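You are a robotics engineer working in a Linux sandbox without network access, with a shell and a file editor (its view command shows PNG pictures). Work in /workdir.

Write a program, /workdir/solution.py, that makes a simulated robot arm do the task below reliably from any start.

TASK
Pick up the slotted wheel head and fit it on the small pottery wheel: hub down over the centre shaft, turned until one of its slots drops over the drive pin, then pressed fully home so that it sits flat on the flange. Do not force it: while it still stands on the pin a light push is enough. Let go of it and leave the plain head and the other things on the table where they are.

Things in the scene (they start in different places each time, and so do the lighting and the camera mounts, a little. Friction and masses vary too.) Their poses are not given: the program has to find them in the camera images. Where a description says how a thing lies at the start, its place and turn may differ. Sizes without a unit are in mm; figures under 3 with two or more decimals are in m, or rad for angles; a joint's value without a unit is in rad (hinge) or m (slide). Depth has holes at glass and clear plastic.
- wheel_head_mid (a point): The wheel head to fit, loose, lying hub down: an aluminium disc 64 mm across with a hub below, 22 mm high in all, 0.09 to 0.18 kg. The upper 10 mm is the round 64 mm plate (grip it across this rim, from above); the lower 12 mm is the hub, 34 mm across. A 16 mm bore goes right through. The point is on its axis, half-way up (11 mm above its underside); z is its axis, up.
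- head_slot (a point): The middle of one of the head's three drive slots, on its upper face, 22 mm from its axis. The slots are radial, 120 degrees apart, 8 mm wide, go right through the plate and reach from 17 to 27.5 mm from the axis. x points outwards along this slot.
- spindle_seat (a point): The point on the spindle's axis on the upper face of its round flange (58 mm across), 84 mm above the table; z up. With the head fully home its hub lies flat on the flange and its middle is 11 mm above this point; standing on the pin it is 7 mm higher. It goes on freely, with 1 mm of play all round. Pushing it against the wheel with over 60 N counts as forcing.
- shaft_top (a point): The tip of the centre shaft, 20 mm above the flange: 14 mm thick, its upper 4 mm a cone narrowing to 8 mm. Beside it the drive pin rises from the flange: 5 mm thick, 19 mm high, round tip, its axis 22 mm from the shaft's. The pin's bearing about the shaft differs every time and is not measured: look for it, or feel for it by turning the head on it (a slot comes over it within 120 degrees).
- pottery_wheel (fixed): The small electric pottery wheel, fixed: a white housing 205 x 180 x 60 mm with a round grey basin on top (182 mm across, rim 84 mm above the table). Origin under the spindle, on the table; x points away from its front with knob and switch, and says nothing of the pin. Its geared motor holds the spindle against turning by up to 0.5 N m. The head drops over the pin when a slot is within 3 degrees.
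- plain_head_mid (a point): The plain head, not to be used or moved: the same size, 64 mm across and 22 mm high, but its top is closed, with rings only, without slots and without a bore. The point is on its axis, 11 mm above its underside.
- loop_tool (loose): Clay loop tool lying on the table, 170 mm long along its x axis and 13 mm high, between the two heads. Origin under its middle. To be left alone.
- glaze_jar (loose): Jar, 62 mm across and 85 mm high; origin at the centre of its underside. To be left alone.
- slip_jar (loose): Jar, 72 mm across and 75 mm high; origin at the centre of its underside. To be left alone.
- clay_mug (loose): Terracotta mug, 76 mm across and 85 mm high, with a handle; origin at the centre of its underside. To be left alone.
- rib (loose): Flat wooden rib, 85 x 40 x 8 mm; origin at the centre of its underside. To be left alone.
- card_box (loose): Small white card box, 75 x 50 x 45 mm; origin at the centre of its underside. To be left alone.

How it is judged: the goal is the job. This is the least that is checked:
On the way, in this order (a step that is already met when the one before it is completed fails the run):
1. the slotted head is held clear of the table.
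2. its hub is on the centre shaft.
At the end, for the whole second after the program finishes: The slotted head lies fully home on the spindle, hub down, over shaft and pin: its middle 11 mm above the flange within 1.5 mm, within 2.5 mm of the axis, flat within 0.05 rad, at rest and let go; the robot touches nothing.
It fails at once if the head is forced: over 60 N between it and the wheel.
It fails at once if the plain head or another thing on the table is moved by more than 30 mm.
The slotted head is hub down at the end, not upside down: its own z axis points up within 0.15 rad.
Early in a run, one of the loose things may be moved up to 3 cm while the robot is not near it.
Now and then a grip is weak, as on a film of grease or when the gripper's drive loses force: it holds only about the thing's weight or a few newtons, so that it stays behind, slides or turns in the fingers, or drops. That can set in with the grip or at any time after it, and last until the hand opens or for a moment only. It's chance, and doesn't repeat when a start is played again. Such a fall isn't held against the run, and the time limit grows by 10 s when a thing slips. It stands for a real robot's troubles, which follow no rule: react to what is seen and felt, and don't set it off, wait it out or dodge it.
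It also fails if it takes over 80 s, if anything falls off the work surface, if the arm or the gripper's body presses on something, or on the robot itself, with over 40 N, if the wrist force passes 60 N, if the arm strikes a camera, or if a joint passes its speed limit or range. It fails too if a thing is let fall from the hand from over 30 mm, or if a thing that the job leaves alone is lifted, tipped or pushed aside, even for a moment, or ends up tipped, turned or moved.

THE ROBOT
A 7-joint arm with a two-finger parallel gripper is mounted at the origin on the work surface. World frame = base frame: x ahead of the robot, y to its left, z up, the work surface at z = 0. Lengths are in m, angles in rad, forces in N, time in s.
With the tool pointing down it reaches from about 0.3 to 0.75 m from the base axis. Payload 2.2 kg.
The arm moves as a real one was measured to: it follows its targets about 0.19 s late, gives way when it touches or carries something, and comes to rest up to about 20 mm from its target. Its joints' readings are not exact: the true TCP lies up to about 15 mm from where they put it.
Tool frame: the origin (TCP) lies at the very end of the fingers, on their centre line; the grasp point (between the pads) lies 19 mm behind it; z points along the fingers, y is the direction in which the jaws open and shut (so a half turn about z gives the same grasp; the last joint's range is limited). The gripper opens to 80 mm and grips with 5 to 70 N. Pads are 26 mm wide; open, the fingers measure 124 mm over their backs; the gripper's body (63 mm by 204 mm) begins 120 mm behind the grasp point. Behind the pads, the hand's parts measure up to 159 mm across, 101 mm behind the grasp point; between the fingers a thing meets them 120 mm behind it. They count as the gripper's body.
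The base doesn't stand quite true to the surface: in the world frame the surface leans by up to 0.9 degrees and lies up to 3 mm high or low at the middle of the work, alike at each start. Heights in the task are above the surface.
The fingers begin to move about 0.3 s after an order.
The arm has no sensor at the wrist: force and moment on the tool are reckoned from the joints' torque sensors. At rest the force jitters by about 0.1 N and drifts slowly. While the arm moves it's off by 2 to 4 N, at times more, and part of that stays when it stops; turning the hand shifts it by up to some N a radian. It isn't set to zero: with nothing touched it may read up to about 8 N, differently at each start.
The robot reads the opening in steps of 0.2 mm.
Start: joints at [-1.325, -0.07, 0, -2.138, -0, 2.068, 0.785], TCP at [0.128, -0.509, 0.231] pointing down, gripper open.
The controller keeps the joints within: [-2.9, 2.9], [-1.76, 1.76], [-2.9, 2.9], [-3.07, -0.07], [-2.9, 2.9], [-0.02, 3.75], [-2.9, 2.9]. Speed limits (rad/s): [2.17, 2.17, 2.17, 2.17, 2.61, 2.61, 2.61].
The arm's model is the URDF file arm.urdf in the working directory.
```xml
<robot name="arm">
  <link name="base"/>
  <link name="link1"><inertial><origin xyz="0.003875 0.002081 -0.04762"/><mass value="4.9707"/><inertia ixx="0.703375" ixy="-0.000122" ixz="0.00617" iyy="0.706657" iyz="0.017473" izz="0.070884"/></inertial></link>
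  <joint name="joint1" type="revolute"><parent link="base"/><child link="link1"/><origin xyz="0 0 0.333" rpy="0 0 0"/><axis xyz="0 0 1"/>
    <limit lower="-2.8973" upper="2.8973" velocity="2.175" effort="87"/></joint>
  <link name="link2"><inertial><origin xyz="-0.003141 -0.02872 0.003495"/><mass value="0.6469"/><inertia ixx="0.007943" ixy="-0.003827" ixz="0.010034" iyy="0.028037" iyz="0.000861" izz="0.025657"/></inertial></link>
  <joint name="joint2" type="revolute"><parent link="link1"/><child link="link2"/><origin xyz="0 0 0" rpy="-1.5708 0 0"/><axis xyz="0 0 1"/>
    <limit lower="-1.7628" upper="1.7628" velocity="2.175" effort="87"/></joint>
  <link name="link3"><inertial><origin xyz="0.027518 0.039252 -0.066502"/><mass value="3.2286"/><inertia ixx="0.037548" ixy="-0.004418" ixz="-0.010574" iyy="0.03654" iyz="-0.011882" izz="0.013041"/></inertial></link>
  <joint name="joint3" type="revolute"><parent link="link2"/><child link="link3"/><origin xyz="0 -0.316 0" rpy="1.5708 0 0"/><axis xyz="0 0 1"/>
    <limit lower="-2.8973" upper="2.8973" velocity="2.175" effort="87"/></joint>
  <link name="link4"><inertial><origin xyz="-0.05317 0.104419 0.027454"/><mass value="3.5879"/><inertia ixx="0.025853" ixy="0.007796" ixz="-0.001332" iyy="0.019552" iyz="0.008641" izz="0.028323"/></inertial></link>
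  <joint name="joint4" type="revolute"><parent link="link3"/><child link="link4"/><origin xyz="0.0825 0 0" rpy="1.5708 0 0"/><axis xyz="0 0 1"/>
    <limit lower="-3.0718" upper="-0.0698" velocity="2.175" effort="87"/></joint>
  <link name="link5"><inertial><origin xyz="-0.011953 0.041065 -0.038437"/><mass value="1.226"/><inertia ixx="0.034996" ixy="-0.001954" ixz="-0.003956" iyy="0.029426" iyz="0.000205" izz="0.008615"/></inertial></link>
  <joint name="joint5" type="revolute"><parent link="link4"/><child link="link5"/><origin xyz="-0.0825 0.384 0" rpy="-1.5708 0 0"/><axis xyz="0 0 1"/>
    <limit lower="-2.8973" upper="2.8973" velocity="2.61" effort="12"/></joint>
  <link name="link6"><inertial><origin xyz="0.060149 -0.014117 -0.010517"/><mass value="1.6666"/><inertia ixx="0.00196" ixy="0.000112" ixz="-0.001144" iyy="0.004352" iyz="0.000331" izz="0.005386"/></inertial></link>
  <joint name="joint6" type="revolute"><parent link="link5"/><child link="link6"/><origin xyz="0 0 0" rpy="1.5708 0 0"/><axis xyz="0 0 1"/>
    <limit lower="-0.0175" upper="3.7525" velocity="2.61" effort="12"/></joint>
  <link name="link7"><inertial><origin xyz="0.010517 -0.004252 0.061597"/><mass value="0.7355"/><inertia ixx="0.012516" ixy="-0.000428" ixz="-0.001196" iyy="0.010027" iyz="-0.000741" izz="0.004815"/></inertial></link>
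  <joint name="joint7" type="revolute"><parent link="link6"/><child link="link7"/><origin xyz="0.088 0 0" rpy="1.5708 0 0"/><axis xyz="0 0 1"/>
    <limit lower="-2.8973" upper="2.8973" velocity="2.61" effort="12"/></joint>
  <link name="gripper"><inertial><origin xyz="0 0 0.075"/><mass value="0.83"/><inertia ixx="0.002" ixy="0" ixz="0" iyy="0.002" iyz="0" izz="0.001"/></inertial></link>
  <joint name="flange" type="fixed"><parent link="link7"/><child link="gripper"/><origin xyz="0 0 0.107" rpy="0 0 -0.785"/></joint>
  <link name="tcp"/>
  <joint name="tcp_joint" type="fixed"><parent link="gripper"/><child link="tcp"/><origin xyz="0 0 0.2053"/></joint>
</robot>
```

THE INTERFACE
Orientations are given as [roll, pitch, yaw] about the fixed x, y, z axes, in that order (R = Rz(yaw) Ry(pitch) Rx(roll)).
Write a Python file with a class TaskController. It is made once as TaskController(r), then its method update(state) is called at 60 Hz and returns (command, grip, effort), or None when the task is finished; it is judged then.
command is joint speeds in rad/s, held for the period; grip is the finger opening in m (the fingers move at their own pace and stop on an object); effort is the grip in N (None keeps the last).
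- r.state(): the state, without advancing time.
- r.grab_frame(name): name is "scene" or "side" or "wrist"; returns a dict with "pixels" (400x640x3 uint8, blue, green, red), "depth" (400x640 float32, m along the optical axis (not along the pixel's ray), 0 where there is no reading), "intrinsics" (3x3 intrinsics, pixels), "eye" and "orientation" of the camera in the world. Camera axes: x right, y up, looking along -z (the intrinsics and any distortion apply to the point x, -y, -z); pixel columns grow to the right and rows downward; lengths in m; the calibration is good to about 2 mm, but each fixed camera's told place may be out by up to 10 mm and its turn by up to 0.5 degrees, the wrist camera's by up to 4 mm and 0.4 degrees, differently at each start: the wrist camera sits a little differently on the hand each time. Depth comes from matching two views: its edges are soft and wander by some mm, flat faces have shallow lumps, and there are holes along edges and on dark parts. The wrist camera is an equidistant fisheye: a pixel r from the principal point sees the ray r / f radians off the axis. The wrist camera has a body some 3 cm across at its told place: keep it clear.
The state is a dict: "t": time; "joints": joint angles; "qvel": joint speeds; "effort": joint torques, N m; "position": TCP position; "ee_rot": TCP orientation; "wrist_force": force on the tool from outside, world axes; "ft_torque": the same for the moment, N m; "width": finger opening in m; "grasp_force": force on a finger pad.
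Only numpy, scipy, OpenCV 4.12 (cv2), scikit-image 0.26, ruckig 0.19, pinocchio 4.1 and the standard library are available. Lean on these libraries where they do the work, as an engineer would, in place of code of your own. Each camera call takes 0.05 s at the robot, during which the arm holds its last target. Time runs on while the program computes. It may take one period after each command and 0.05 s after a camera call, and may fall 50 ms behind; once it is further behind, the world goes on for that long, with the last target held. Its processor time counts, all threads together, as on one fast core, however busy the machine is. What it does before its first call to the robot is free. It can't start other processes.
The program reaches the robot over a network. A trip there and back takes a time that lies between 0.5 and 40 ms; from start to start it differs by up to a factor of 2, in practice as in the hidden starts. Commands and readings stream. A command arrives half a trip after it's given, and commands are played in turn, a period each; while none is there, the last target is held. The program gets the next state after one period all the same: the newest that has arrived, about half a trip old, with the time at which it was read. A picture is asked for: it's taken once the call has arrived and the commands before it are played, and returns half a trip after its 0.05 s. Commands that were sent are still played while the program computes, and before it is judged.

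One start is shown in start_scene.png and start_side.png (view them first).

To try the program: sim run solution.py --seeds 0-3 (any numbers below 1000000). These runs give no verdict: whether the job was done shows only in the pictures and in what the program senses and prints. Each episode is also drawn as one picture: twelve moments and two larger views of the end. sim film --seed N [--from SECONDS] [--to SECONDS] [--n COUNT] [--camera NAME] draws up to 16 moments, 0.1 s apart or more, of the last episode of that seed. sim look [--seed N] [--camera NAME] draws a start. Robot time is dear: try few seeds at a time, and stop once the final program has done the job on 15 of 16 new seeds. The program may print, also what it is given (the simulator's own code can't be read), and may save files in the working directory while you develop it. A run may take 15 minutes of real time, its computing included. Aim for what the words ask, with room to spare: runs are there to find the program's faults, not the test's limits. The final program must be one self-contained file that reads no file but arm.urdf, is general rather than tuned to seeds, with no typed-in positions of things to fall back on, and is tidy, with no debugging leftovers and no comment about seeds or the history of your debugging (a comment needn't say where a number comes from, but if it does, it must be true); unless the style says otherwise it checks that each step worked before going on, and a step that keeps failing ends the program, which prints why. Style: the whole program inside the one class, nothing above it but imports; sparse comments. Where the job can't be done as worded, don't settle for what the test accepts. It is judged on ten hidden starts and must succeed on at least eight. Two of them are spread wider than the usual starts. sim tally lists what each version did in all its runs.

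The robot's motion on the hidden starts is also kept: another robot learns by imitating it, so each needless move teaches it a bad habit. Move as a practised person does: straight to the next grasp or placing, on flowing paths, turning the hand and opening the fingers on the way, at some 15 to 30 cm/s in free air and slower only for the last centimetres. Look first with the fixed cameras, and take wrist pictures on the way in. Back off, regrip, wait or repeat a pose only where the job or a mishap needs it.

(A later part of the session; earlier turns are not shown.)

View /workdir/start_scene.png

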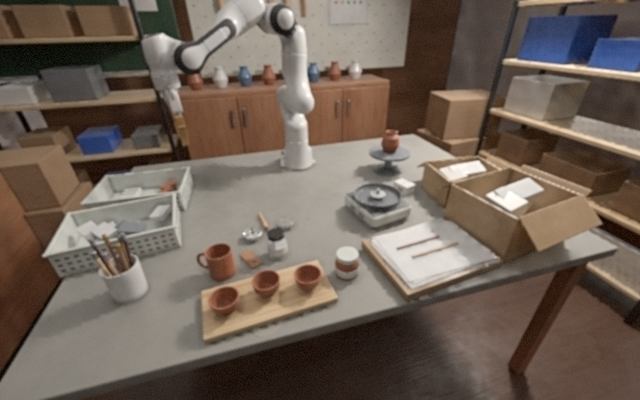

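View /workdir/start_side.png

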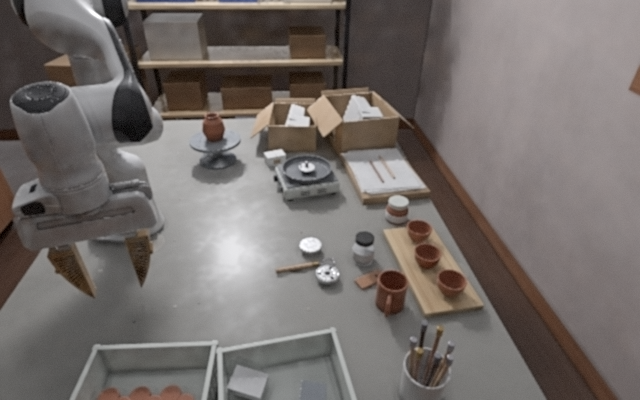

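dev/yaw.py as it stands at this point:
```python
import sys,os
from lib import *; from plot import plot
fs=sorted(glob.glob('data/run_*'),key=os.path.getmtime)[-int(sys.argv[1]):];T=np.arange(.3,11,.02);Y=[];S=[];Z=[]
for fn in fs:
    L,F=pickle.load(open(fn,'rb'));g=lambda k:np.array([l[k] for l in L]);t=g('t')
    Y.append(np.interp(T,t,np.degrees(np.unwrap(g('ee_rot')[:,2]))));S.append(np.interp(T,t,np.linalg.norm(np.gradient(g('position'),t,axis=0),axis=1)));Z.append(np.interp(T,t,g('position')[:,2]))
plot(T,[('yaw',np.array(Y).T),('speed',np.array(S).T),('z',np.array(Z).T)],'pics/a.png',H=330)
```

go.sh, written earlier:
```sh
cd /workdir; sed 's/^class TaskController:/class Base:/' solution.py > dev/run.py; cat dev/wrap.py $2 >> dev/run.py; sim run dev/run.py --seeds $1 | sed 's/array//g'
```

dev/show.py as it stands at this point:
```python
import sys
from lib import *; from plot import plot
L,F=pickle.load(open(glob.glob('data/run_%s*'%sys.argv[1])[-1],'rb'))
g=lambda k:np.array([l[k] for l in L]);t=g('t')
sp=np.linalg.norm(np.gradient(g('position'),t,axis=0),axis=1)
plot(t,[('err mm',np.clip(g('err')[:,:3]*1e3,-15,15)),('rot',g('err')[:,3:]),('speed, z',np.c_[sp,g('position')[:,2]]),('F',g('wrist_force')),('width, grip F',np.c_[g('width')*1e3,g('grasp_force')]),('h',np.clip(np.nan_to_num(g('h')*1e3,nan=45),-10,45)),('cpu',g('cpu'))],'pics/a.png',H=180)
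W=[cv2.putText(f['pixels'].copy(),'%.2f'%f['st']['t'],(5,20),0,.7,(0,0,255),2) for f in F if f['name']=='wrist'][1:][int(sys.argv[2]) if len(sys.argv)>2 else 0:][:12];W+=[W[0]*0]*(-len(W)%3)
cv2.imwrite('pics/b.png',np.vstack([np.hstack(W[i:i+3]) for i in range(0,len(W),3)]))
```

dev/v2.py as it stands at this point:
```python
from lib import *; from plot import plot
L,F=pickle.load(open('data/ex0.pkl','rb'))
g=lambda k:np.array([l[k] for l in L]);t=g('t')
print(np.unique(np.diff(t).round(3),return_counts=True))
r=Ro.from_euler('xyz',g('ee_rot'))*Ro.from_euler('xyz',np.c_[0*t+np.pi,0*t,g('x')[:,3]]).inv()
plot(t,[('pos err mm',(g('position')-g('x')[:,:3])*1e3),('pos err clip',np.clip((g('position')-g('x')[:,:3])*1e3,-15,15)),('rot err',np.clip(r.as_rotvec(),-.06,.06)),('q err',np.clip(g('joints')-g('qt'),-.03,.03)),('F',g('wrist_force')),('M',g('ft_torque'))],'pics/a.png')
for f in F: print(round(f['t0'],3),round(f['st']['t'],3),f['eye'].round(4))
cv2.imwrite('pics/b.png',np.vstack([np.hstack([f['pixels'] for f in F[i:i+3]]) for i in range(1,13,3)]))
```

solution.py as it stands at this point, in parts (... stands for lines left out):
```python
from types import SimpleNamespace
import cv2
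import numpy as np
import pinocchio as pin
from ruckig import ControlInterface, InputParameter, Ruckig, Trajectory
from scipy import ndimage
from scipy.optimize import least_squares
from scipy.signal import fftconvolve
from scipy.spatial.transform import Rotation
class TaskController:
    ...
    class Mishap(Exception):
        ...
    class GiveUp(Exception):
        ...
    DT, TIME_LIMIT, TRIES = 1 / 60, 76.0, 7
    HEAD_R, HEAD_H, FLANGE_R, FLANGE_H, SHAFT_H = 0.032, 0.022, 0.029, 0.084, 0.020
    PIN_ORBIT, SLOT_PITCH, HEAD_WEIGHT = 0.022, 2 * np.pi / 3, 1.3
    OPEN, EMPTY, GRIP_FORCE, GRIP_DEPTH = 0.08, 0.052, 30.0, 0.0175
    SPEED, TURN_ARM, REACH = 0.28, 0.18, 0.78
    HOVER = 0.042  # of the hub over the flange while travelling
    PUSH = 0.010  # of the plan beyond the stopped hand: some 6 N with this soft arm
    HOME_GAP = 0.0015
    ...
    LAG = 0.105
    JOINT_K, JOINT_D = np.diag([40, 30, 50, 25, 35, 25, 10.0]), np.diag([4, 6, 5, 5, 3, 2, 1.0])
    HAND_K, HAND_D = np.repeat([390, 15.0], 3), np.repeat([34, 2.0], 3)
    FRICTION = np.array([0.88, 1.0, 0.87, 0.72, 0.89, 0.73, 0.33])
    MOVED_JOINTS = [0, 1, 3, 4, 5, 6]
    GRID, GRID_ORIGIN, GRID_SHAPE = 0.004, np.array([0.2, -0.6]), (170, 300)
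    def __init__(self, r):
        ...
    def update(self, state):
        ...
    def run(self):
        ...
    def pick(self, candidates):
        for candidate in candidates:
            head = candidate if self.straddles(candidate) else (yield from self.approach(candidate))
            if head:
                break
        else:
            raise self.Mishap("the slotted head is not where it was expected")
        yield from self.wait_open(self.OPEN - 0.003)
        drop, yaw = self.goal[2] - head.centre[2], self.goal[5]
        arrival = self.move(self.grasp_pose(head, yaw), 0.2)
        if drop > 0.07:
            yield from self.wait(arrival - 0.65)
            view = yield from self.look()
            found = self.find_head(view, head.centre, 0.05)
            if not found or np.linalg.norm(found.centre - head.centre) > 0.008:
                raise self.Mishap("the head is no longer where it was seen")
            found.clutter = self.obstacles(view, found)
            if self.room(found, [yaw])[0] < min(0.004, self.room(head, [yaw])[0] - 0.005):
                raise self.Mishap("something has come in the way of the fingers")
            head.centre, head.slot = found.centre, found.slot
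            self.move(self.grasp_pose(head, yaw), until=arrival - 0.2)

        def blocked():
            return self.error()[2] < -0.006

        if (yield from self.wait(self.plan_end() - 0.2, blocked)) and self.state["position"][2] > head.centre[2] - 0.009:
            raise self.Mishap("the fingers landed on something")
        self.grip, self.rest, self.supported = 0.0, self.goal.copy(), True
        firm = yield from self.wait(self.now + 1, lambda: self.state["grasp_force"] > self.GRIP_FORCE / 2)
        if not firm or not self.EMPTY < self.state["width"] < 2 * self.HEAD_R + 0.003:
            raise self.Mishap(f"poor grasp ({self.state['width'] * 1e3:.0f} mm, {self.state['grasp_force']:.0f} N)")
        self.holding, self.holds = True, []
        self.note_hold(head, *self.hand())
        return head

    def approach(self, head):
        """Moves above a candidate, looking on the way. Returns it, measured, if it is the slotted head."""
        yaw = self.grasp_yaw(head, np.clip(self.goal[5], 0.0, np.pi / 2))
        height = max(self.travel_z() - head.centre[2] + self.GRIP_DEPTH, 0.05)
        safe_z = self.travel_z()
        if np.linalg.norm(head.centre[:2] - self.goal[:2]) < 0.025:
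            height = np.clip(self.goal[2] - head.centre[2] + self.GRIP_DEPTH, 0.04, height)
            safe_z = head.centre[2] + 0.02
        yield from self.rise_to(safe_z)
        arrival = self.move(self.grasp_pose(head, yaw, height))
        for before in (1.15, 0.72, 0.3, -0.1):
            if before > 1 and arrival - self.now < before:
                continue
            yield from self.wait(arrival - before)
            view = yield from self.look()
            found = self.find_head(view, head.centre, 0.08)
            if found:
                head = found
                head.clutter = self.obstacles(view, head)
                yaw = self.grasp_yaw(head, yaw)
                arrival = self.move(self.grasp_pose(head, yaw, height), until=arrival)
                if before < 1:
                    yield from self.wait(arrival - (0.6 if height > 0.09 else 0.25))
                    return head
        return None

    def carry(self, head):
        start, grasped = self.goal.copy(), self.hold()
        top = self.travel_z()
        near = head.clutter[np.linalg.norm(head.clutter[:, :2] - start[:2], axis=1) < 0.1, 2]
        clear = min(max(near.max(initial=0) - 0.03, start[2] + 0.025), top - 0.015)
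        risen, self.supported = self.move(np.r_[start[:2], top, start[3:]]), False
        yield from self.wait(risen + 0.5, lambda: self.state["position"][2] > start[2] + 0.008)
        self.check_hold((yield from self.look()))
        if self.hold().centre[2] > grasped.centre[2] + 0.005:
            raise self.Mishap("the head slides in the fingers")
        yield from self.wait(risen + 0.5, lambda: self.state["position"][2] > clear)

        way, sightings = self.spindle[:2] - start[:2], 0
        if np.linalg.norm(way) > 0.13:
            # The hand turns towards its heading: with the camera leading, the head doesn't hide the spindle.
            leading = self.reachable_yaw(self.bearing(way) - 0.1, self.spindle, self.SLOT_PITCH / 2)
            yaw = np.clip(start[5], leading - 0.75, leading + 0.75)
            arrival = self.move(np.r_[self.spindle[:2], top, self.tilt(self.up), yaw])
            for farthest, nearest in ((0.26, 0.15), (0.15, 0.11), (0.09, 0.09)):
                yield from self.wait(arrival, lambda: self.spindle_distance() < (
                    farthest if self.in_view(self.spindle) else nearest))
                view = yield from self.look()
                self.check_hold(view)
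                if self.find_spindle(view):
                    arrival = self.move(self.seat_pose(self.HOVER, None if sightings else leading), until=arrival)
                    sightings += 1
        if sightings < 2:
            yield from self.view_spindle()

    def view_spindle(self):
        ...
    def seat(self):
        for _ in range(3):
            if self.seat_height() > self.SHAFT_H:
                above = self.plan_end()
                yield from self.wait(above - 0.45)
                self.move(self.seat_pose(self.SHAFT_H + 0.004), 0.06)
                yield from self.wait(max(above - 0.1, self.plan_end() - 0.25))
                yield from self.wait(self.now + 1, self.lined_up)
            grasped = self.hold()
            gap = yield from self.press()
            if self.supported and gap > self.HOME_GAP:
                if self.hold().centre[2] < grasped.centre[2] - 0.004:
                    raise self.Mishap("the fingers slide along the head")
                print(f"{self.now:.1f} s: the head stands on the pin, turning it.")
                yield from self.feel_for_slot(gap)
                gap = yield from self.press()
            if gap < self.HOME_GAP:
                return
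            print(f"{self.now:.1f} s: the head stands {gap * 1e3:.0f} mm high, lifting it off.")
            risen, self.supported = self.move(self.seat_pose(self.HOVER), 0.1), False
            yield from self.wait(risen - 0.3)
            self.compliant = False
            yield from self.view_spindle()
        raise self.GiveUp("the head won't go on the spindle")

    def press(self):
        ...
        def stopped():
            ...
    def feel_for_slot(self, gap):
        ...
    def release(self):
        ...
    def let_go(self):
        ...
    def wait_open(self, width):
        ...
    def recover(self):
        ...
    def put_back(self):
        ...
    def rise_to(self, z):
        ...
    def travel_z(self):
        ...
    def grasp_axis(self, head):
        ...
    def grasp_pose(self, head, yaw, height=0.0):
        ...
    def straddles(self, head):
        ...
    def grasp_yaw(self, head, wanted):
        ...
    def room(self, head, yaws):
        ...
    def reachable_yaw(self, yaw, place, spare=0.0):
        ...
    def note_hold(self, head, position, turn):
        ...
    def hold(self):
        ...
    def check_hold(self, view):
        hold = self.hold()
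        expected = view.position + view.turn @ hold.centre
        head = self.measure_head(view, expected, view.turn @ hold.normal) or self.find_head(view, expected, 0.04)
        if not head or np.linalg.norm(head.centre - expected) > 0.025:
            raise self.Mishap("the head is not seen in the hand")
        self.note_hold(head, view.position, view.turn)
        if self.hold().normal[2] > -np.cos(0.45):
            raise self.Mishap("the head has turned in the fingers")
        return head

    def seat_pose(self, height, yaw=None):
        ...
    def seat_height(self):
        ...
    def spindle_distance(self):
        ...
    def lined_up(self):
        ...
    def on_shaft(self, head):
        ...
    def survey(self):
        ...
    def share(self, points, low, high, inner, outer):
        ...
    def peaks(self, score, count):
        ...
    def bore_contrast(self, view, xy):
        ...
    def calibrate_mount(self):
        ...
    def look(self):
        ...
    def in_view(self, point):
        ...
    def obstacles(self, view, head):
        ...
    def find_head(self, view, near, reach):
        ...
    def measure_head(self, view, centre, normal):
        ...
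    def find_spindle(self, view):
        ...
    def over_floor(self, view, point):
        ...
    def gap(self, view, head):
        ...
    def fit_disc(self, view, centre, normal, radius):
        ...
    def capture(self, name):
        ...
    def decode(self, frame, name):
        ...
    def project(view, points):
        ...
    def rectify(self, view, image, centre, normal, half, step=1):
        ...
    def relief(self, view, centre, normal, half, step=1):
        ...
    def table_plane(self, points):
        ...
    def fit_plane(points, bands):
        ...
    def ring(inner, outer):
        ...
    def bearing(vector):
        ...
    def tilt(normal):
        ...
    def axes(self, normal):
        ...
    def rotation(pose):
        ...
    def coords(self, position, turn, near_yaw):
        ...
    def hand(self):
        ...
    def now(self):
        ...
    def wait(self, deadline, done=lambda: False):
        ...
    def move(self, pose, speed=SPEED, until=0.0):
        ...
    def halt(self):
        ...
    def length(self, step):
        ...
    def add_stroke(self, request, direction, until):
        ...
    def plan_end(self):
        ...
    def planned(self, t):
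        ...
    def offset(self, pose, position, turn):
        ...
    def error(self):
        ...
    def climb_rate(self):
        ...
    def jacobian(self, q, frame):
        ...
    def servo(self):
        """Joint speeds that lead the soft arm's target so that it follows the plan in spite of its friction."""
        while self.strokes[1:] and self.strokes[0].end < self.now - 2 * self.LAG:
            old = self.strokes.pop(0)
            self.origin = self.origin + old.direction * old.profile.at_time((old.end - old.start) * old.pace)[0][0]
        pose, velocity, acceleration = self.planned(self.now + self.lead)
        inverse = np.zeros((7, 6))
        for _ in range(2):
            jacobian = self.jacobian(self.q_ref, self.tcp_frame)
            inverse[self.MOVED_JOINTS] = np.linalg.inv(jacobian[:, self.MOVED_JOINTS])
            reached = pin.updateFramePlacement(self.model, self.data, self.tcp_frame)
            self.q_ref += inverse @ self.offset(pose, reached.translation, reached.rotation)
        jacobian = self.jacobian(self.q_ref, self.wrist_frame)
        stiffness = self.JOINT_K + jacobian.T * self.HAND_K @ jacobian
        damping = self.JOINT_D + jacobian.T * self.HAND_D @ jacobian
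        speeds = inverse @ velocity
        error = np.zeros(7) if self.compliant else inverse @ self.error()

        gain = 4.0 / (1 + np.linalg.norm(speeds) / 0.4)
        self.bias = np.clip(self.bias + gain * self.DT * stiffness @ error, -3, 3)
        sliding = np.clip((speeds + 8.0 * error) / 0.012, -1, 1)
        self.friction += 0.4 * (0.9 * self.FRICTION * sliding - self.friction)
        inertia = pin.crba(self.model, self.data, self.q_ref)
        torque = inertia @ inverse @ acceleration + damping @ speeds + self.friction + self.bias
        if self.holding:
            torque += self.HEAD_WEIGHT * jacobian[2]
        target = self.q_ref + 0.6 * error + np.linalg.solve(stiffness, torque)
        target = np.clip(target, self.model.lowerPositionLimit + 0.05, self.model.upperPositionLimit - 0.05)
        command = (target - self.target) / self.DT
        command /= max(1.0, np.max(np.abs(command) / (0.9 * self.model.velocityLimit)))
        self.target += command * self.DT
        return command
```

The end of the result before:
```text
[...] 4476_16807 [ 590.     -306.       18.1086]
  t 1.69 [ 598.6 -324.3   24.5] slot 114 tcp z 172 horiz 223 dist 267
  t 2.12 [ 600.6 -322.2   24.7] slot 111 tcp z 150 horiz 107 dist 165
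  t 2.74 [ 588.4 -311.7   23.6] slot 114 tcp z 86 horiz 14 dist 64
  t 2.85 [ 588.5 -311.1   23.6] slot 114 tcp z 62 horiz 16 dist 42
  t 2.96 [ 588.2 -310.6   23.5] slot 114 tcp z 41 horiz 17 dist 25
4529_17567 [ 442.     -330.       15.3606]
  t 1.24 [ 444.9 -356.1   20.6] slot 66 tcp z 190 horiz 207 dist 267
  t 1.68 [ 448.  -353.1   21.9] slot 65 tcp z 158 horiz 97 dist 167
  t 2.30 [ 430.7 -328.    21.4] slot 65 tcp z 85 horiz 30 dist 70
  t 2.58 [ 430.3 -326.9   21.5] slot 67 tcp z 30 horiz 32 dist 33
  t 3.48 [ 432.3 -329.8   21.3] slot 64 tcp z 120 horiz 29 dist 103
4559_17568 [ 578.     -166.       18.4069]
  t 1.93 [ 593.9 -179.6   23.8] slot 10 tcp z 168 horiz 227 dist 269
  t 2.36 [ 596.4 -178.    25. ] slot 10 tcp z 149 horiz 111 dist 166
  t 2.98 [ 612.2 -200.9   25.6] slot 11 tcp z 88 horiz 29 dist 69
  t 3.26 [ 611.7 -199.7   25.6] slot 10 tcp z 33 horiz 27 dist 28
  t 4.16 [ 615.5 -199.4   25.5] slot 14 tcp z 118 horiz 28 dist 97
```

```bash
cd /workdir; python - <<'E'
s=open('/workdir/solution.py').read()
def rep(a,b):
    global s
    assert s.count(a)==1,(s.count(a),a)
    s=s.replace(a,b)
def span(a,b,new):
    global s
    i=s.index(a);j=s.index(b,i);s=s[:i]+new+s[j:]
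span("        yield from self.wait_open(self.OPEN - 0.003)","        def blocked",'''        yield from self.wait_open(self.OPEN - 0.003)
        head = yield from self.descend(head)

''')
rep('''    def carry(self, head):''','''    def descend(self, head):
        """Starts down round the head. From high up, it looks once more while there is still room to brake."""
        drop, yaw = self.goal[2] - head.centre[2], self.goal[5]
        arrival = self.move(self.grasp_pose(head, yaw), 0.16)
        if drop < 0.095:
            return head
        yield from self.wait(arrival, lambda: self.state["position"][2] < head.centre[2] + 0.098)
        view = yield from self.look()
        found = self.find_head(view, head.centre, 0.06)
        if found:
            found.clutter = self.obstacles(view, found)
            crowded = self.room(found, [yaw])[0] < min(0.004, self.room(head, [yaw])[0] - 0.005)
            if np.linalg.norm(found.centre - head.centre) < 0.008 and not crowded:
                head.centre, head.slot = found.centre, found.slot
                self.move(self.grasp_pose(head, yaw), until=arrival - 0.3)
                return head
            self.halt()
            found = yield from self.approach(found)
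        if not found:
            raise self.Mishap("the head is no longer where it was seen")
        self.move(self.grasp_pose(found, self.goal[5]), 0.16)
        return found

    def carry(self, head):''')
rep("self.goal[:2]) < 0.025:\n            height","self.goal[:2]) < (0.05 if self.spindle_distance() > 0.12 else 0.01):\n            height")
rep("(0.6 if height > 0.09 else 0.25)","(0.6 if height > 0.09 else 0.3)")
rep("self.bearing(way) - 0.1,","self.bearing(way) - 0.25,")
rep("leading - 0.75, leading + 0.75","leading - 0.55, leading + 0.55")
rep("""                yield from self.wait(above - 0.45)
                self.move(self.seat_pose(self.SHAFT_H + 0.004), 0.06)
""","""                yield from self.wait(above - 0.45, lambda: self.spindle_distance() < 0.02)
                self.move(self.seat_pose(self.SHAFT_H + 0.004), 0.06, until=above + 0.1)
""")
open('/workdir/solution.py','w').write(s)
E
for s in 18 21-22; do bash dev/go.sh $s | grep -v " hold \|drawn"; done; python dev/yaw.py 3
```

View /workdir/pics/a.png

```text
seed 18: ran (10.97 s, 0.11 s of it while the program computed)
  peaks (forces smoothed over 0.04 s; joint_speed as a share of its limit): {'wrist_N': 8.16, 'joint_speed': 0.59}
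  printed:
    log 4529_17733
    0.31 yaw 35
    1.26 find_head (([ 444.8, -356.2,   20.7]), ([-13. ,  19.1]))
    1.26 yaw 35
    1.69 find_head (([ 448.2, -353. ,   22. ]), ([-11.7,  14.2]))
    1.69 yaw 35
    2.22 find_head (([ 430.7, -328.5,   21.4]), ([-18.8,  12.2]))
    2.22 yaw 36
    2.33 find_head (([ 430.6, -328. ,   21.4]), ([-18. ,  12.8]))
    2.33 yaw 36
    5.68 spindle True [569.3 160.3  88.8] 141.2 d 162
    5.85 spindle True [569.6 161.   89.1] 142.7 d 115
    6.07 spindle True [569.8 162.1  89.3] 142.7 d 61
    7.08 press err [-0.1 -0.1 -0.3  0.1 -1.  -0.7] h 27.7
    8.28 gap -0.1 off [-0.7  0.3 21.4] err [  0.2  -0.5 -11.3  -0.2   0.1  -1.2]
    9.57 find_head (([570.1, 162. , 110.8]), ([-30.3,  -7.9]))
    9.57 gap -0.0 off [ 0.2 -0.1 21.5] err [-0.   0.4 -0.7  0.5  0.6  0.7]
    The slotted head is home.
1 run
seed 21: ran (11.16 s, 0.07 s of it while the program computed)
  peaks (forces smoothed over 0.04 s; joint_speed as a share of its limit): {'wrist_N': 8.22, 'joint_speed': 0.76}
  printed:
    log 4559_17789
    0.26 yaw 0
    1.93 find_head (([ 593.9, -179.6,   23.8]), ([-17.8,  10.3]))
    1.93 yaw 0
    2.36 find_head (([ 596.4, -178. ,   25. ]), ([-22. ,  11.8]))
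    2.36 yaw 0
    2.86 find_head (([ 612.4, -201.9,   25.6]), ([-24.5,  11. ]))
    2.86 yaw 0
    2.98 find_head (([ 612.4, -201.1,   25.6]), ([-24.3,  10.4]))
    2.98 yaw 0
    5.76 spindle True [606.9 144.4  86.8] 26.1 d 184
    6.01 spindle True [607.5 146.   88.3] 22.4 d 117
    6.22 spindle True [608.1 147.3  89.2] 21.1 d 65
    7.32 press err [ 0.5  0.  -0.1  0.5 -0.8  0.3] h 26.7
    8.47 gap 0.0 off [-0.9  0.8 22.2] err [  0.4  -0.8 -12.    0.3  -1.4   0.7]
    9.77 find_head (([608.2, 148. , 111.5]), ([-33.6,  -4.9]))
    9.77 gap 0.0 off [ 0.1  0.6 22.3] err [-0.2  0.3  0.1  0.9  0.3  1. ]
    The slotted head is home.
seed 22: ran (10.52 s, 0.12 s of it while the program computed)
  peaks (forces smoothed over 0.04 s; joint_speed as a share of its limit): {'wrist_N': 8.96, 'joint_speed': 0.37}
  printed:
    log 4620_17789
    0.32 yaw 0
    1.80 find_head (([ 624.4, -354.8,   24.6]), ([-18. ,  19.9]))
    1.80 yaw 0
    2.22 find_head (([ 626.6, -354.2,   25. ]), ([-25.5,  16.8]))
    2.22 yaw 0
    2.75 find_head (([ 627.3, -352.9,   24.3]), ([-24.7,  17.5]))
    5.75 spindle True [564.3  95.4  85.9] -4.9 d 176
    5.97 spindle True [565.5  96.8  87.1] -5.7 d 117
    6.19 spindle True [566.1  98.4  87.9] -5.4 d 65
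    6.66 press err [-0.2  0.8  0.3  0.5  0.1  0.7] h 33.8
    7.83 gap -0.1 off [-0.5  0.7 22. ] err [  0.1  -0.8 -11.8   0.    1.5  -2.9]
    9.12 find_head (([566.5,  98.8, 110.2]), ([-32. ,  -5.6]))
    9.12 gap -0.1 off [ 0.4  0.4 22.3] err [0.1 0.2 0.1 0.6 0.3 0.4]
    The slotted head is home.
2 run
```

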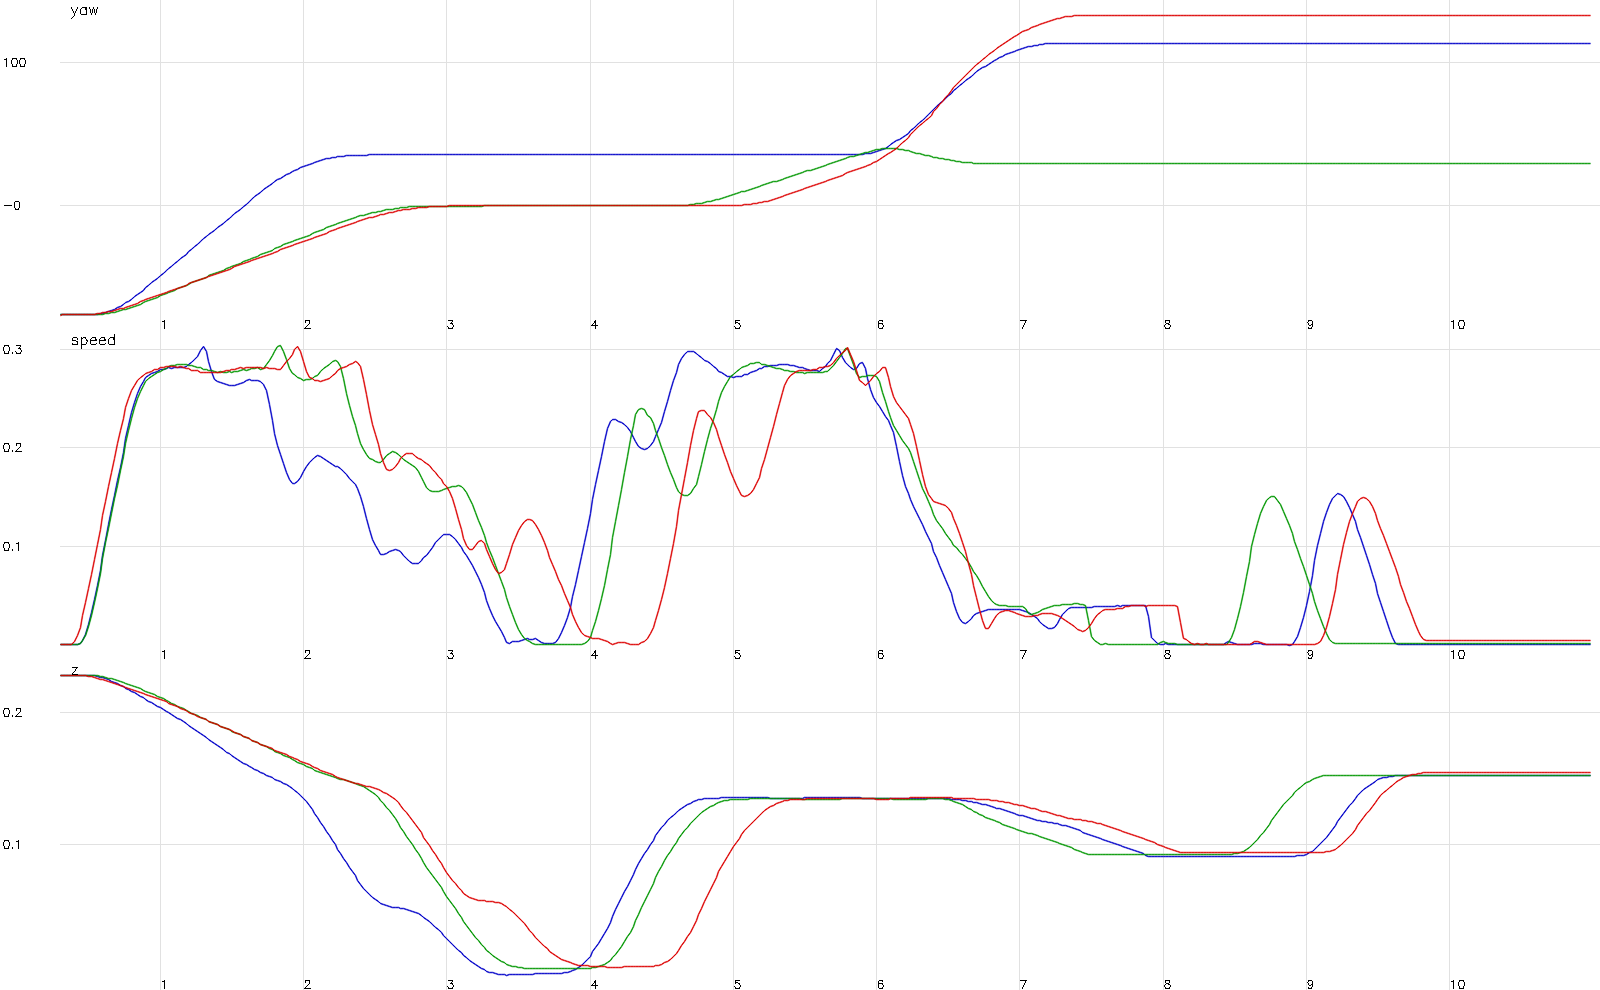

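```bash
cd /workdir; sed -i 's/(0.9 \* self.model.velocityLimit)/(0.85 * self.model.velocityLimit)/' solution.py; . dev/inj.sh
weak 23 0 .0634 True | grep -v "spindle\|drawn"
cat > dev/i.py <<'E'
class TaskController(TaskController):
    blind=True
    def find_spindle(s,v): return False if s.blind else super().find_spindle(v)
    def put_back(s):
        s.blind=False; s.p('PUT BACK'); yield from super().put_back(); s.p('down',s.state['position']*1e3)
E
bash dev/go.sh 24 dev/i.py | grep -v " hold \|drawn"; inj 25 0 0 "s.spindle_distance()<.27"; sim tally | tail -5
```

```text
seed 23: ran (16.9 s, 0.05 s of it while the program computed)
  peaks (forces smoothed over 0.04 s; joint_speed as a share of its limit): {'wrist_N': 8.08, 'joint_speed': 0.67}
  printed:
    log 4493_17850
    1.37 find_head (([ 503.3, -339.9,   22.4]), ([-12.9,  19.2]))
    1.79 find_head (([ 506.2, -338.3,   24. ]), ([-10. ,  13.5]))
    2.30 find_head (([ 506.9, -336.9,   24.1]), ([-14.8,  17.3]))
    3.40 hold [ -0.   -0.4 -17.4] [7.  2.2] 75.5 1 w 60.4 F 29
    3.40 WEAK
    3.84 hold [  0.    0.1 -17.1] [0.7 0.9] 75.5 2 w 63.3 F 0
    5.23 find_head None
    5.2 s: the head is not seen in the hand.
    9.18 find_head (([ 507.7, -337.1,   24.2]), ([-17.5,  15.3]))
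    9.78 hold [  0.3   0.2 -17.5] [-0.3 -1. ] 74.8 1 w 60.4 F 29
    10.24 hold [  0.3   0.  -17.5] [-1.6 -0.9] 75.1 2 w 60.4 F 30
    11.64 hold [  0.4   0.2 -17.5] [-0.  1.] 74.9 3 w 60.4 F 30
    11.96 hold [  0.5   0.1 -17.5] [-0.7  0.2] 74.9 4 w 60.4 F 30
    12.19 hold [  0.4   0.3 -17.5] [0.5 1.2] 74.7 5 w 60.4 F 30
    13.03 press err [-0.6  1.1 -0.1  0.5 -0.8  0.8] h 29.7
    14.21 hold [  0.4   0.2 -17.7] [-1.6 -2.6] 75.5 6 w 60.4 F 30
    14.21 gap -0.0 off [-0.6  0.7 22. ] err [  0.3  -0.8 -11.8  -0.3  -0.   -0. ]
    15.51 find_head (([599.6, 151.8, 112.5]), ([-32.7,   0.7]))
    15.51 gap 0.0 off [ 0.3 -0.  22. ] err [-0.2  0.6  0.1  0.8  0.4  0.9]
    The slotted head is home.
1 run
seed 24: ran (17.09 s)
  peaks (forces smoothed over 0.04 s; joint_speed as a share of its limit): {'wrist_N': 8.75, 'joint_speed': 0.27}
  printed:
    log 4745_17903
    0.20 yaw 0
    1.88 find_head (([ 565.4, -189.1,   25.1]), ([-22.6,  12.5]))
    1.88 yaw 0
    2.31 find_head (([ 567.8, -187.4,   25.3]), ([-26.9,   7. ]))
    2.31 yaw 0
    2.81 find_head (([ 567.9, -186.5,   24.5]), ([-27. ,   4.6]))
    6.8 s: the spindle and its pin can't be made out.
    6.95 PUT BACK
    9.73 down [ 568.4 -186.8    8.3]
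    10.35 find_head (([ 566.2, -186.6,   24.1]), ([-27.4,   4.3]))
    12.30 spindle True [561.1 121.2  87.1] 21.6 d 189
    12.57 spindle True [561.8 122.1  88.3] 23.7 d 117
    12.78 spindle True [562.6 123.6  88.7] 23.7 d 65
    13.22 press err [ 0.5  1.3  0.5  2.2 -3.2  2.5] h 33.8
    14.40 gap -0.1 off [-0.6  0.5 21.6] err [  0.   -0.6 -11.5   0.5   1.4  -0.6]
    15.70 find_head (([563. , 123.9, 110.6]), ([-30. ,  -9.5]))
    15.70 gap -0.2 off [ 0.4  0.3 21.9] err [ 0.2 -0.1  0.1  0.1  0.2 -0. ]
    The slotted head is home.
1 run
seed 25: ran (7.67 s)
  peaks (forces smoothed over 0.04 s; joint_speed as a share of its limit): {'wrist_N': 2.47, 'joint_speed': 0.41}
  printed:
    log 4678_17966
    1.73 find_head (([ 551.5, -201.5,   25.6]), ([-28.3,   5.3]))
    2.15 find_head (([ 553.2, -199.9,   25.9]), ([-26.9,   4. ]))
    2.64 find_head (([ 553.7, -198.5,   25.4]), ([-25.6,   4.2]))
    4.62 DROP [ 553.5 -172.   118.5]
    4.91 spindle True [543.8  72.1  87.8] 174.0 d 171
    5.11 find_head (([541.6, -57.5, 136.5]), ([-15.1, -30.3]))
    5.11 spindle True [544.5  73.3  88.6] 175.2 d 115
    5.32 find_head None
    5.3 s: the head is not seen in the hand.
    5.3 s: the head slipped from the fingers.
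    Giving up: the head lies upside down.
seed 25 drawn, picture: /workdir/pics/film_44_25.png
1 run
version 19, dev/run.py: 3 runs, on seeds 18,21-22; peak wrist force 9 N, highest fall 0 mm, largest shift of a thing to be left alone 0 mm
version 20, dev/run.py: 1 runs, on seeds 23; peak wrist force 8 N, highest fall 9 mm, largest shift of a thing to be left alone 0 mm
version 21, dev/run.py: 1 runs, on seeds 24; peak wrist force 9 N, highest fall 0 mm, largest shift of a thing to be left alone 0 mm
version 22, dev/run.py: 1 runs, on seeds 25; peak wrist force 2 N, highest fall 44 mm, largest shift of a thing to be left alone 0 mm
The program as it stands hasn't run.
```

```bash
cd /workdir; python - <<'E'
import pickle,glob,cv2,numpy as np
rows=[]
for n,ids in(('4493_17850',(3,4,5)),('4678_17966',(5,6,-1))):
    L,F=pickle.load(open(glob.glob('data/run_%s*'%n)[0],'rb'));W=[f for f in F[3:]]
    rows.append(np.hstack([cv2.putText(W[i]['pixels'].copy(),'%.2f'%W[i]['st']['t'],(5,25),0,.9,(0,0,255),2) for i in ids]))
cv2.imwrite('pics/b.png',np.vstack(rows))
E
```

View /workdir/pics/b.png

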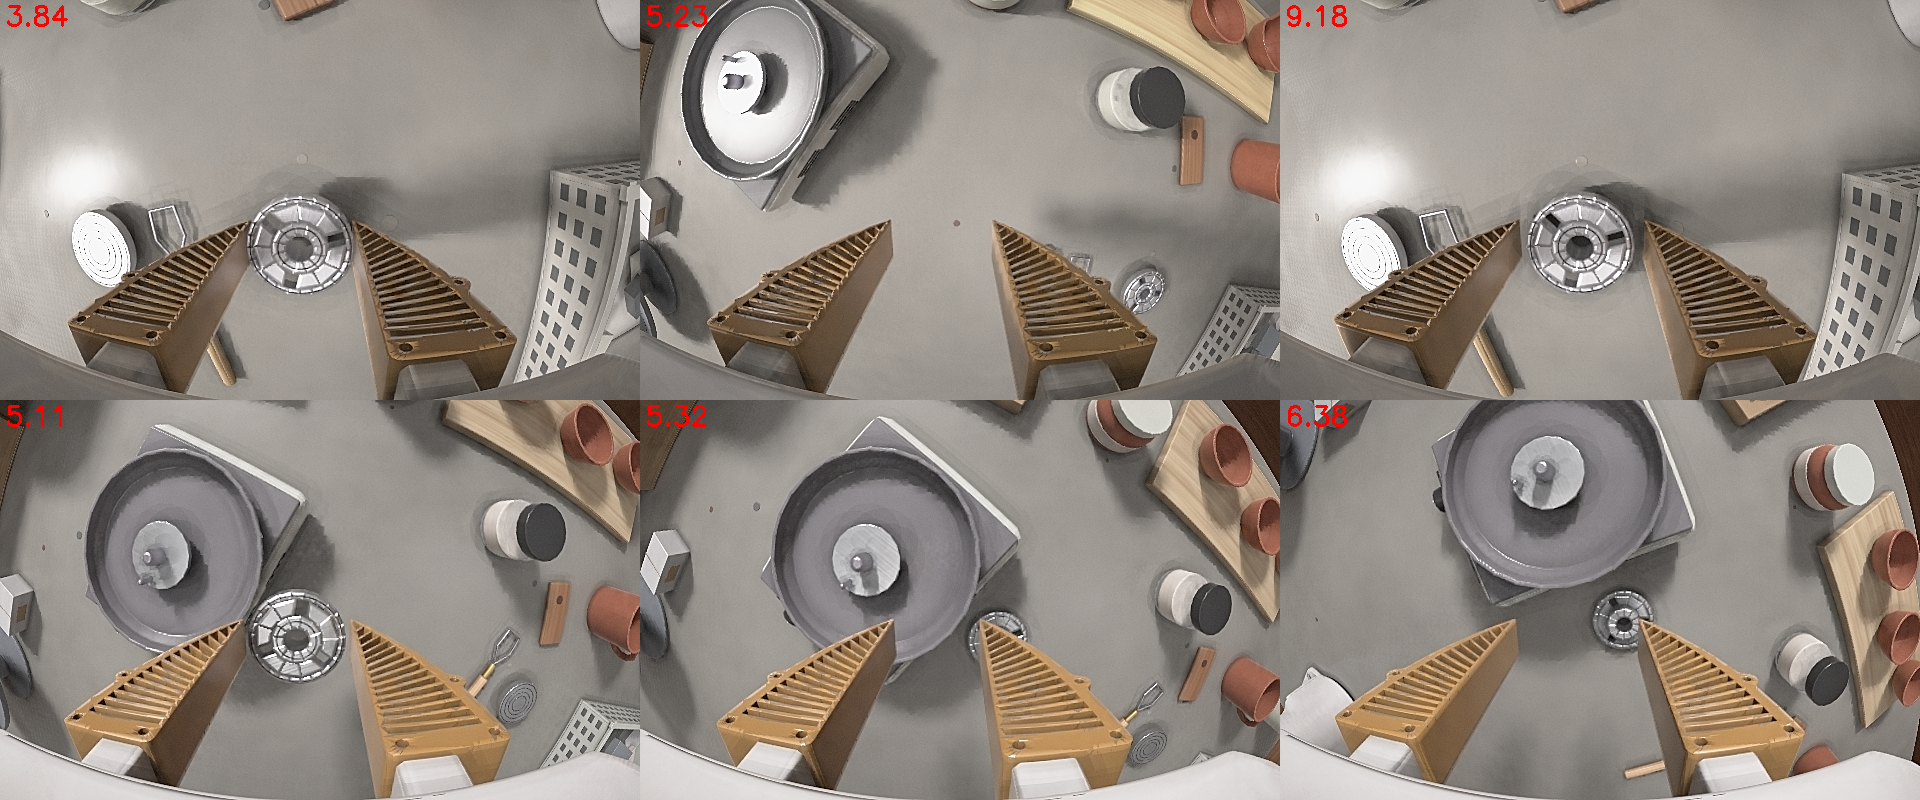

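```bash
cd /workdir; python - <<'E'
s=open('/workdir/solution.py').read()
def rep(a,b):
    global s
    assert s.count(a)==1,(s.count(a),a)
    s=s.replace(a,b)
rep("""grasped.centre[2] + 0.005:
            raise self.Mishap("the head slides in the fingers")""","""grasped.centre[2] + 0.005 or self.state["grasp_force"] < self.GRIP_FORCE / 4:
            raise self.Mishap("the grip is too weak to carry the head")""")
rep("""            raise self.Mishap("the head is not seen in the hand")""","""            self.holding = self.state["grasp_force"] > 0.2
            raise self.Mishap("the head is not seen in the hand")""")
open('/workdir/solution.py','w').write(s)
E
python -m py_compile solution.py; awk 'length>125{print FNR": "length}' solution.py; sim run solution.py --seeds 1000-1007
```

```text
seed 1000: ran (9.81 s, 0.08 s of it while the program computed)
  peaks (forces smoothed over 0.04 s; joint_speed as a share of its limit): {'wrist_N': 8.17, 'joint_speed': 0.6}
  printed:
    The slotted head is home.
seed 1001: ran (9.42 s, 0.05 s of it while the program computed)
  peaks (forces smoothed over 0.04 s; joint_speed as a share of its limit): {'wrist_N': 7.6, 'joint_speed': 0.32}
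  printed:
    The slotted head is home.
seed 1002: ran (10.1 s)
  peaks (forces smoothed over 0.04 s; joint_speed as a share of its limit): {'wrist_N': 3.19, 'joint_speed': 0.43}
  printed:
    The slotted head is home.
seed 1003: ran (10.47 s)
  peaks (forces smoothed over 0.04 s; joint_speed as a share of its limit): {'wrist_N': 4.42, 'joint_speed': 0.38}
  printed:
    The slotted head is home.
seed 1004: ran (9.95 s, 0.07 s of it while the program computed)
  peaks (forces smoothed over 0.04 s; joint_speed as a share of its limit): {'wrist_N': 9.12, 'joint_speed': 0.61}
  printed:
    The slotted head is home.
seed 1005: ran (10.55 s, 0.1 s of it while the program computed)
  peaks (forces smoothed over 0.04 s; joint_speed as a share of its limit): {'wrist_N': 3.12, 'joint_speed': 0.63}
  printed:
    The slotted head is home.
seed 1006: ran (10.27 s, 0.06 s of it while the program computed)
  peaks (forces smoothed over 0.04 s; joint_speed as a share of its limit): {'wrist_N': 8.54, 'joint_speed': 0.72}
  printed:
    The slotted head is home.
seed 1007: ran (11.76 s, 0.07 s of it while the program computed)
  peaks (forces smoothed over 0.04 s; joint_speed as a share of its limit): {'wrist_N': 8.83, 'joint_speed': 0.68}
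  printed:
    The slotted head is home.
seed 1000 drawn, picture: /workdir/pics/film_52_1000.png
seed 1001 drawn, picture: /workdir/pics/film_52_1001.png
seed 1002 drawn, picture: /workdir/pics/film_52_1002.png
seed 1003 drawn, picture: /workdir/pics/film_52_1003.png
seed 1004 drawn, picture: /workdir/pics/film_52_1004.png
seed 1005 drawn, picture: /workdir/pics/film_52_1005.png
seed 1006 drawn, picture: /workdir/pics/film_52_1006.png
seed 1007 drawn, picture: /workdir/pics/film_52_1007.png
8 run
```

```bash
cd /workdir; sim run solution.py --seeds 1008-1015 | grep -v drawn; sim tally | tail -3; python - <<'E'
import cv2,glob,numpy as np
T=[]
for s in range(1000,1016):
    im=cv2.imread(sorted(glob.glob(f'pics/film_*_{s}.png'))[-1]);c=cv2.resize(im[850:970,230:350],(400,400),interpolation=cv2.INTER_CUBIC);T.append(cv2.putText(c,str(s),(5,25),0,.8,(0,0,255),2))
cv2.imwrite('pics/b.png',np.vstack([np.hstack(T[i:i+4]) for i in range(0,16,4)]))
E
```

View /workdir/pics/b.png

```text
seed 1008: ran (10.15 s, 0.19 s of it while the program computed)
  peaks (forces smoothed over 0.04 s; joint_speed as a share of its limit): {'wrist_N': 8.1, 'joint_speed': 0.43}
  printed:
    The slotted head is home.
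seed 1009: ran (10.38 s, 0.1 s of it while the program computed)
  peaks (forces smoothed over 0.04 s; joint_speed as a share of its limit): {'wrist_N': 9.22, 'joint_speed': 0.77}
  printed:
    The slotted head is home.
seed 1010: ran (10.58 s, 0.1 s of it while the program computed)
  peaks (forces smoothed over 0.04 s; joint_speed as a share of its limit): {'wrist_N': 9.31, 'joint_speed': 0.74}
  printed:
    The slotted head is home.
seed 1011: ran (10.3 s, 0.08 s of it while the program computed)
  peaks (forces smoothed over 0.04 s; joint_speed as a share of its limit): {'wrist_N': 8.58, 'joint_speed': 0.46}
  printed:
    The slotted head is home.
seed 1012: ran (10.35 s, 0.1 s of it while the program computed)
  peaks (forces smoothed over 0.04 s; joint_speed as a share of its limit): {'wrist_N': 7.87, 'joint_speed': 0.47}
  printed:
    The slotted head is home.
seed 1013: ran (11.25 s, 0.07 s of it while the program computed)
  peaks (forces smoothed over 0.04 s; joint_speed as a share of its limit): {'wrist_N': 8.16, 'joint_speed': 0.77}
  printed:
    The slotted head is home.
seed 1014: ran (10.3 s, 0.19 s of it while the program computed)
  peaks (forces smoothed over 0.04 s; joint_speed as a share of its limit): {'wrist_N': 8.24, 'joint_speed': 0.38}
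  printed:
    The slotted head is home.
seed 1015: ran (10.53 s, 0.17 s of it while the program computed)
  peaks (forces smoothed over 0.04 s; joint_speed as a share of its limit): {'wrist_N': 8.45, 'joint_speed': 0.78}
  printed:
    The slotted head is home.
8 run
version 21, dev/run.py: 1 runs, on seeds 24; peak wrist force 9 N, highest fall 0 mm, largest shift of a thing to be left alone 0 mm
version 22, dev/run.py: 1 runs, on seeds 25; peak wrist force 2 N, highest fall 44 mm, largest shift of a thing to be left alone 0 mm
version 23, solution.py as it stands: 16 runs, on seeds 1000-1015; peak wrist force 9 N, highest fall 0 mm, largest shift of a thing to be left alone 0 mm
```

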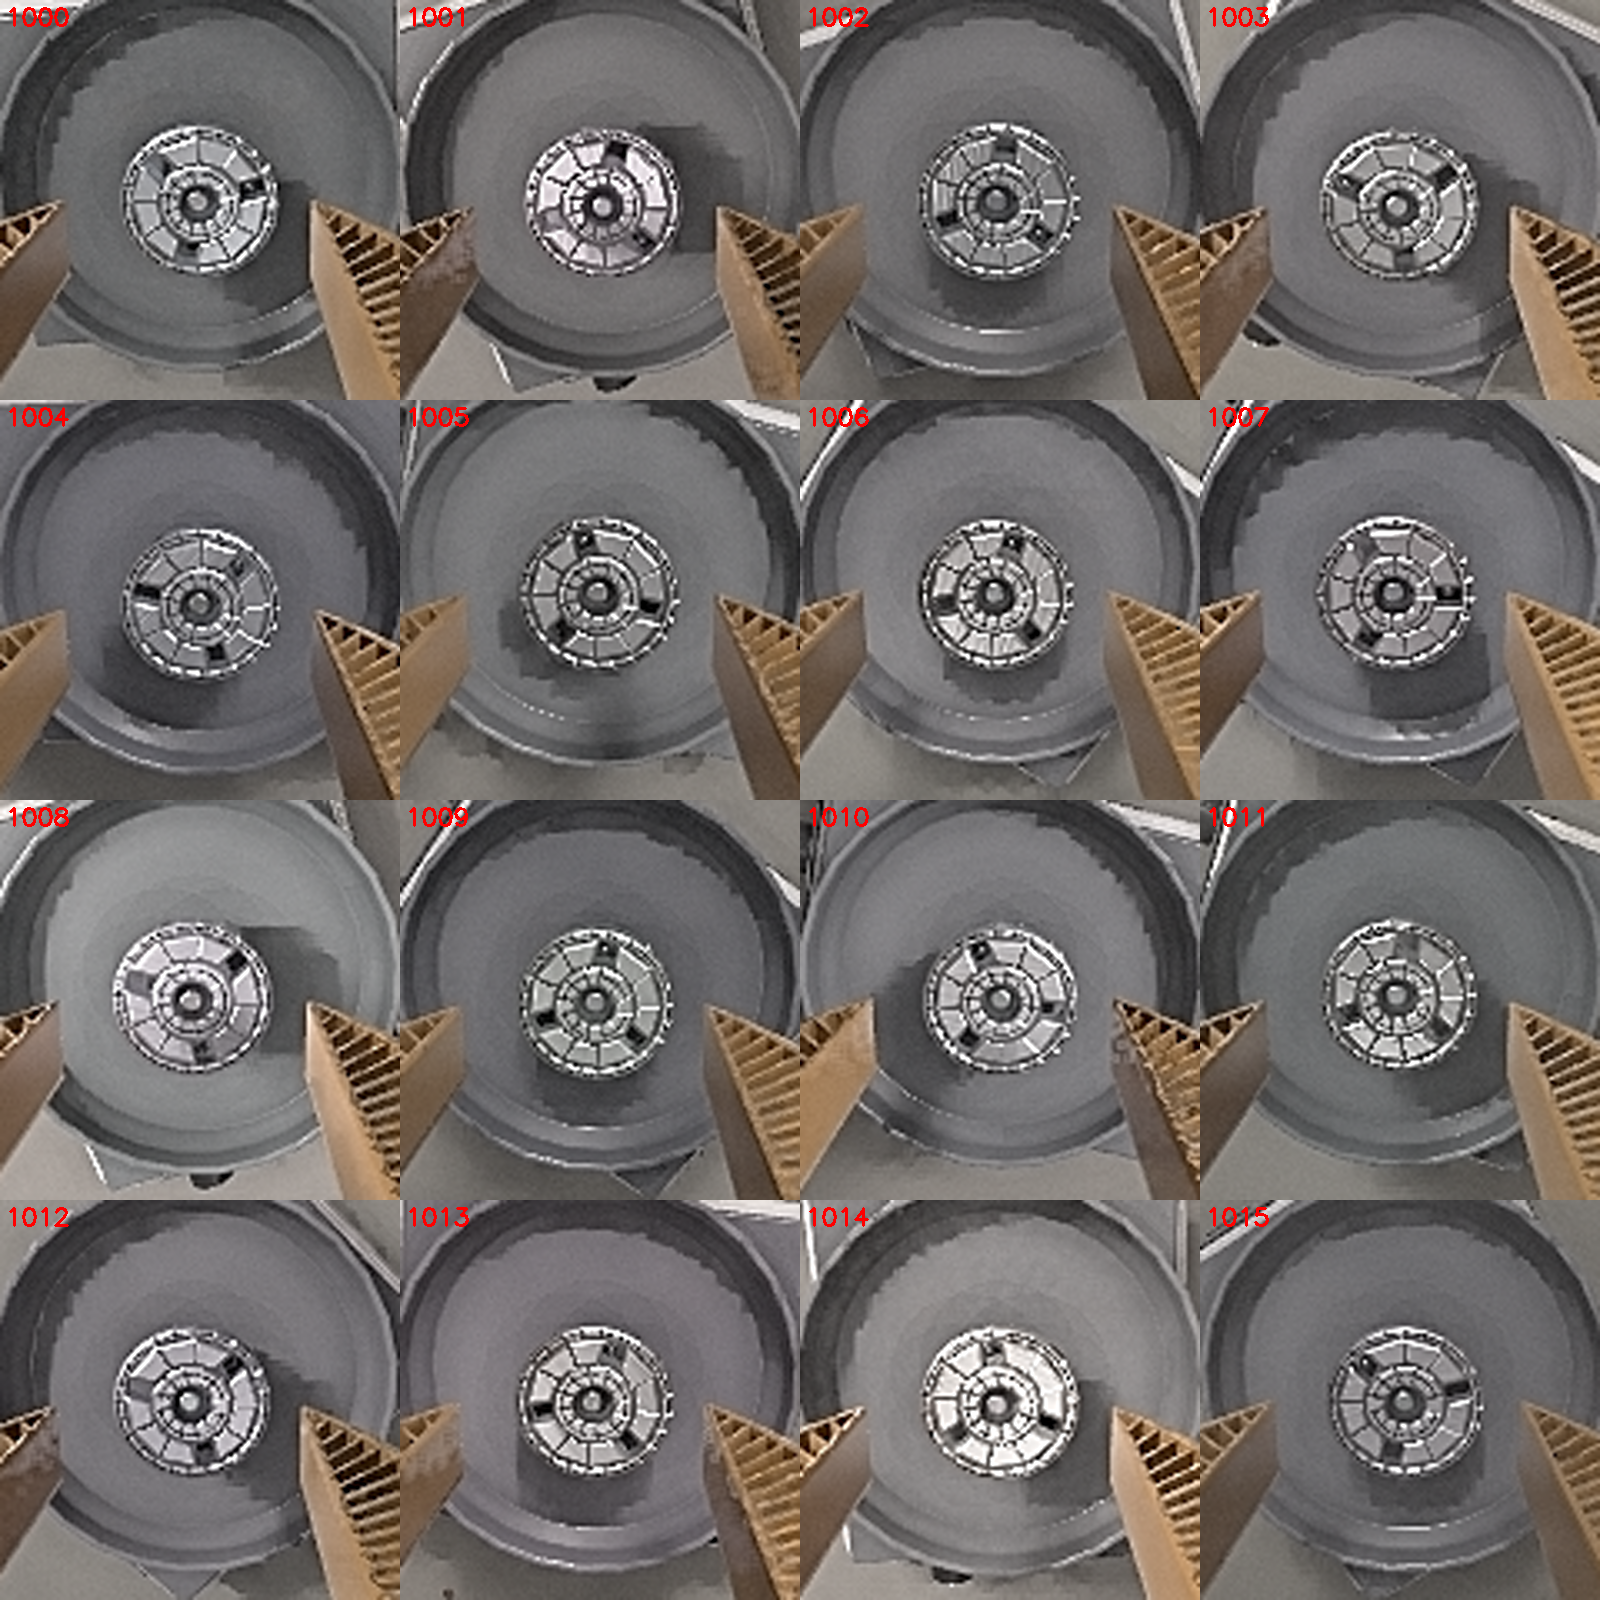

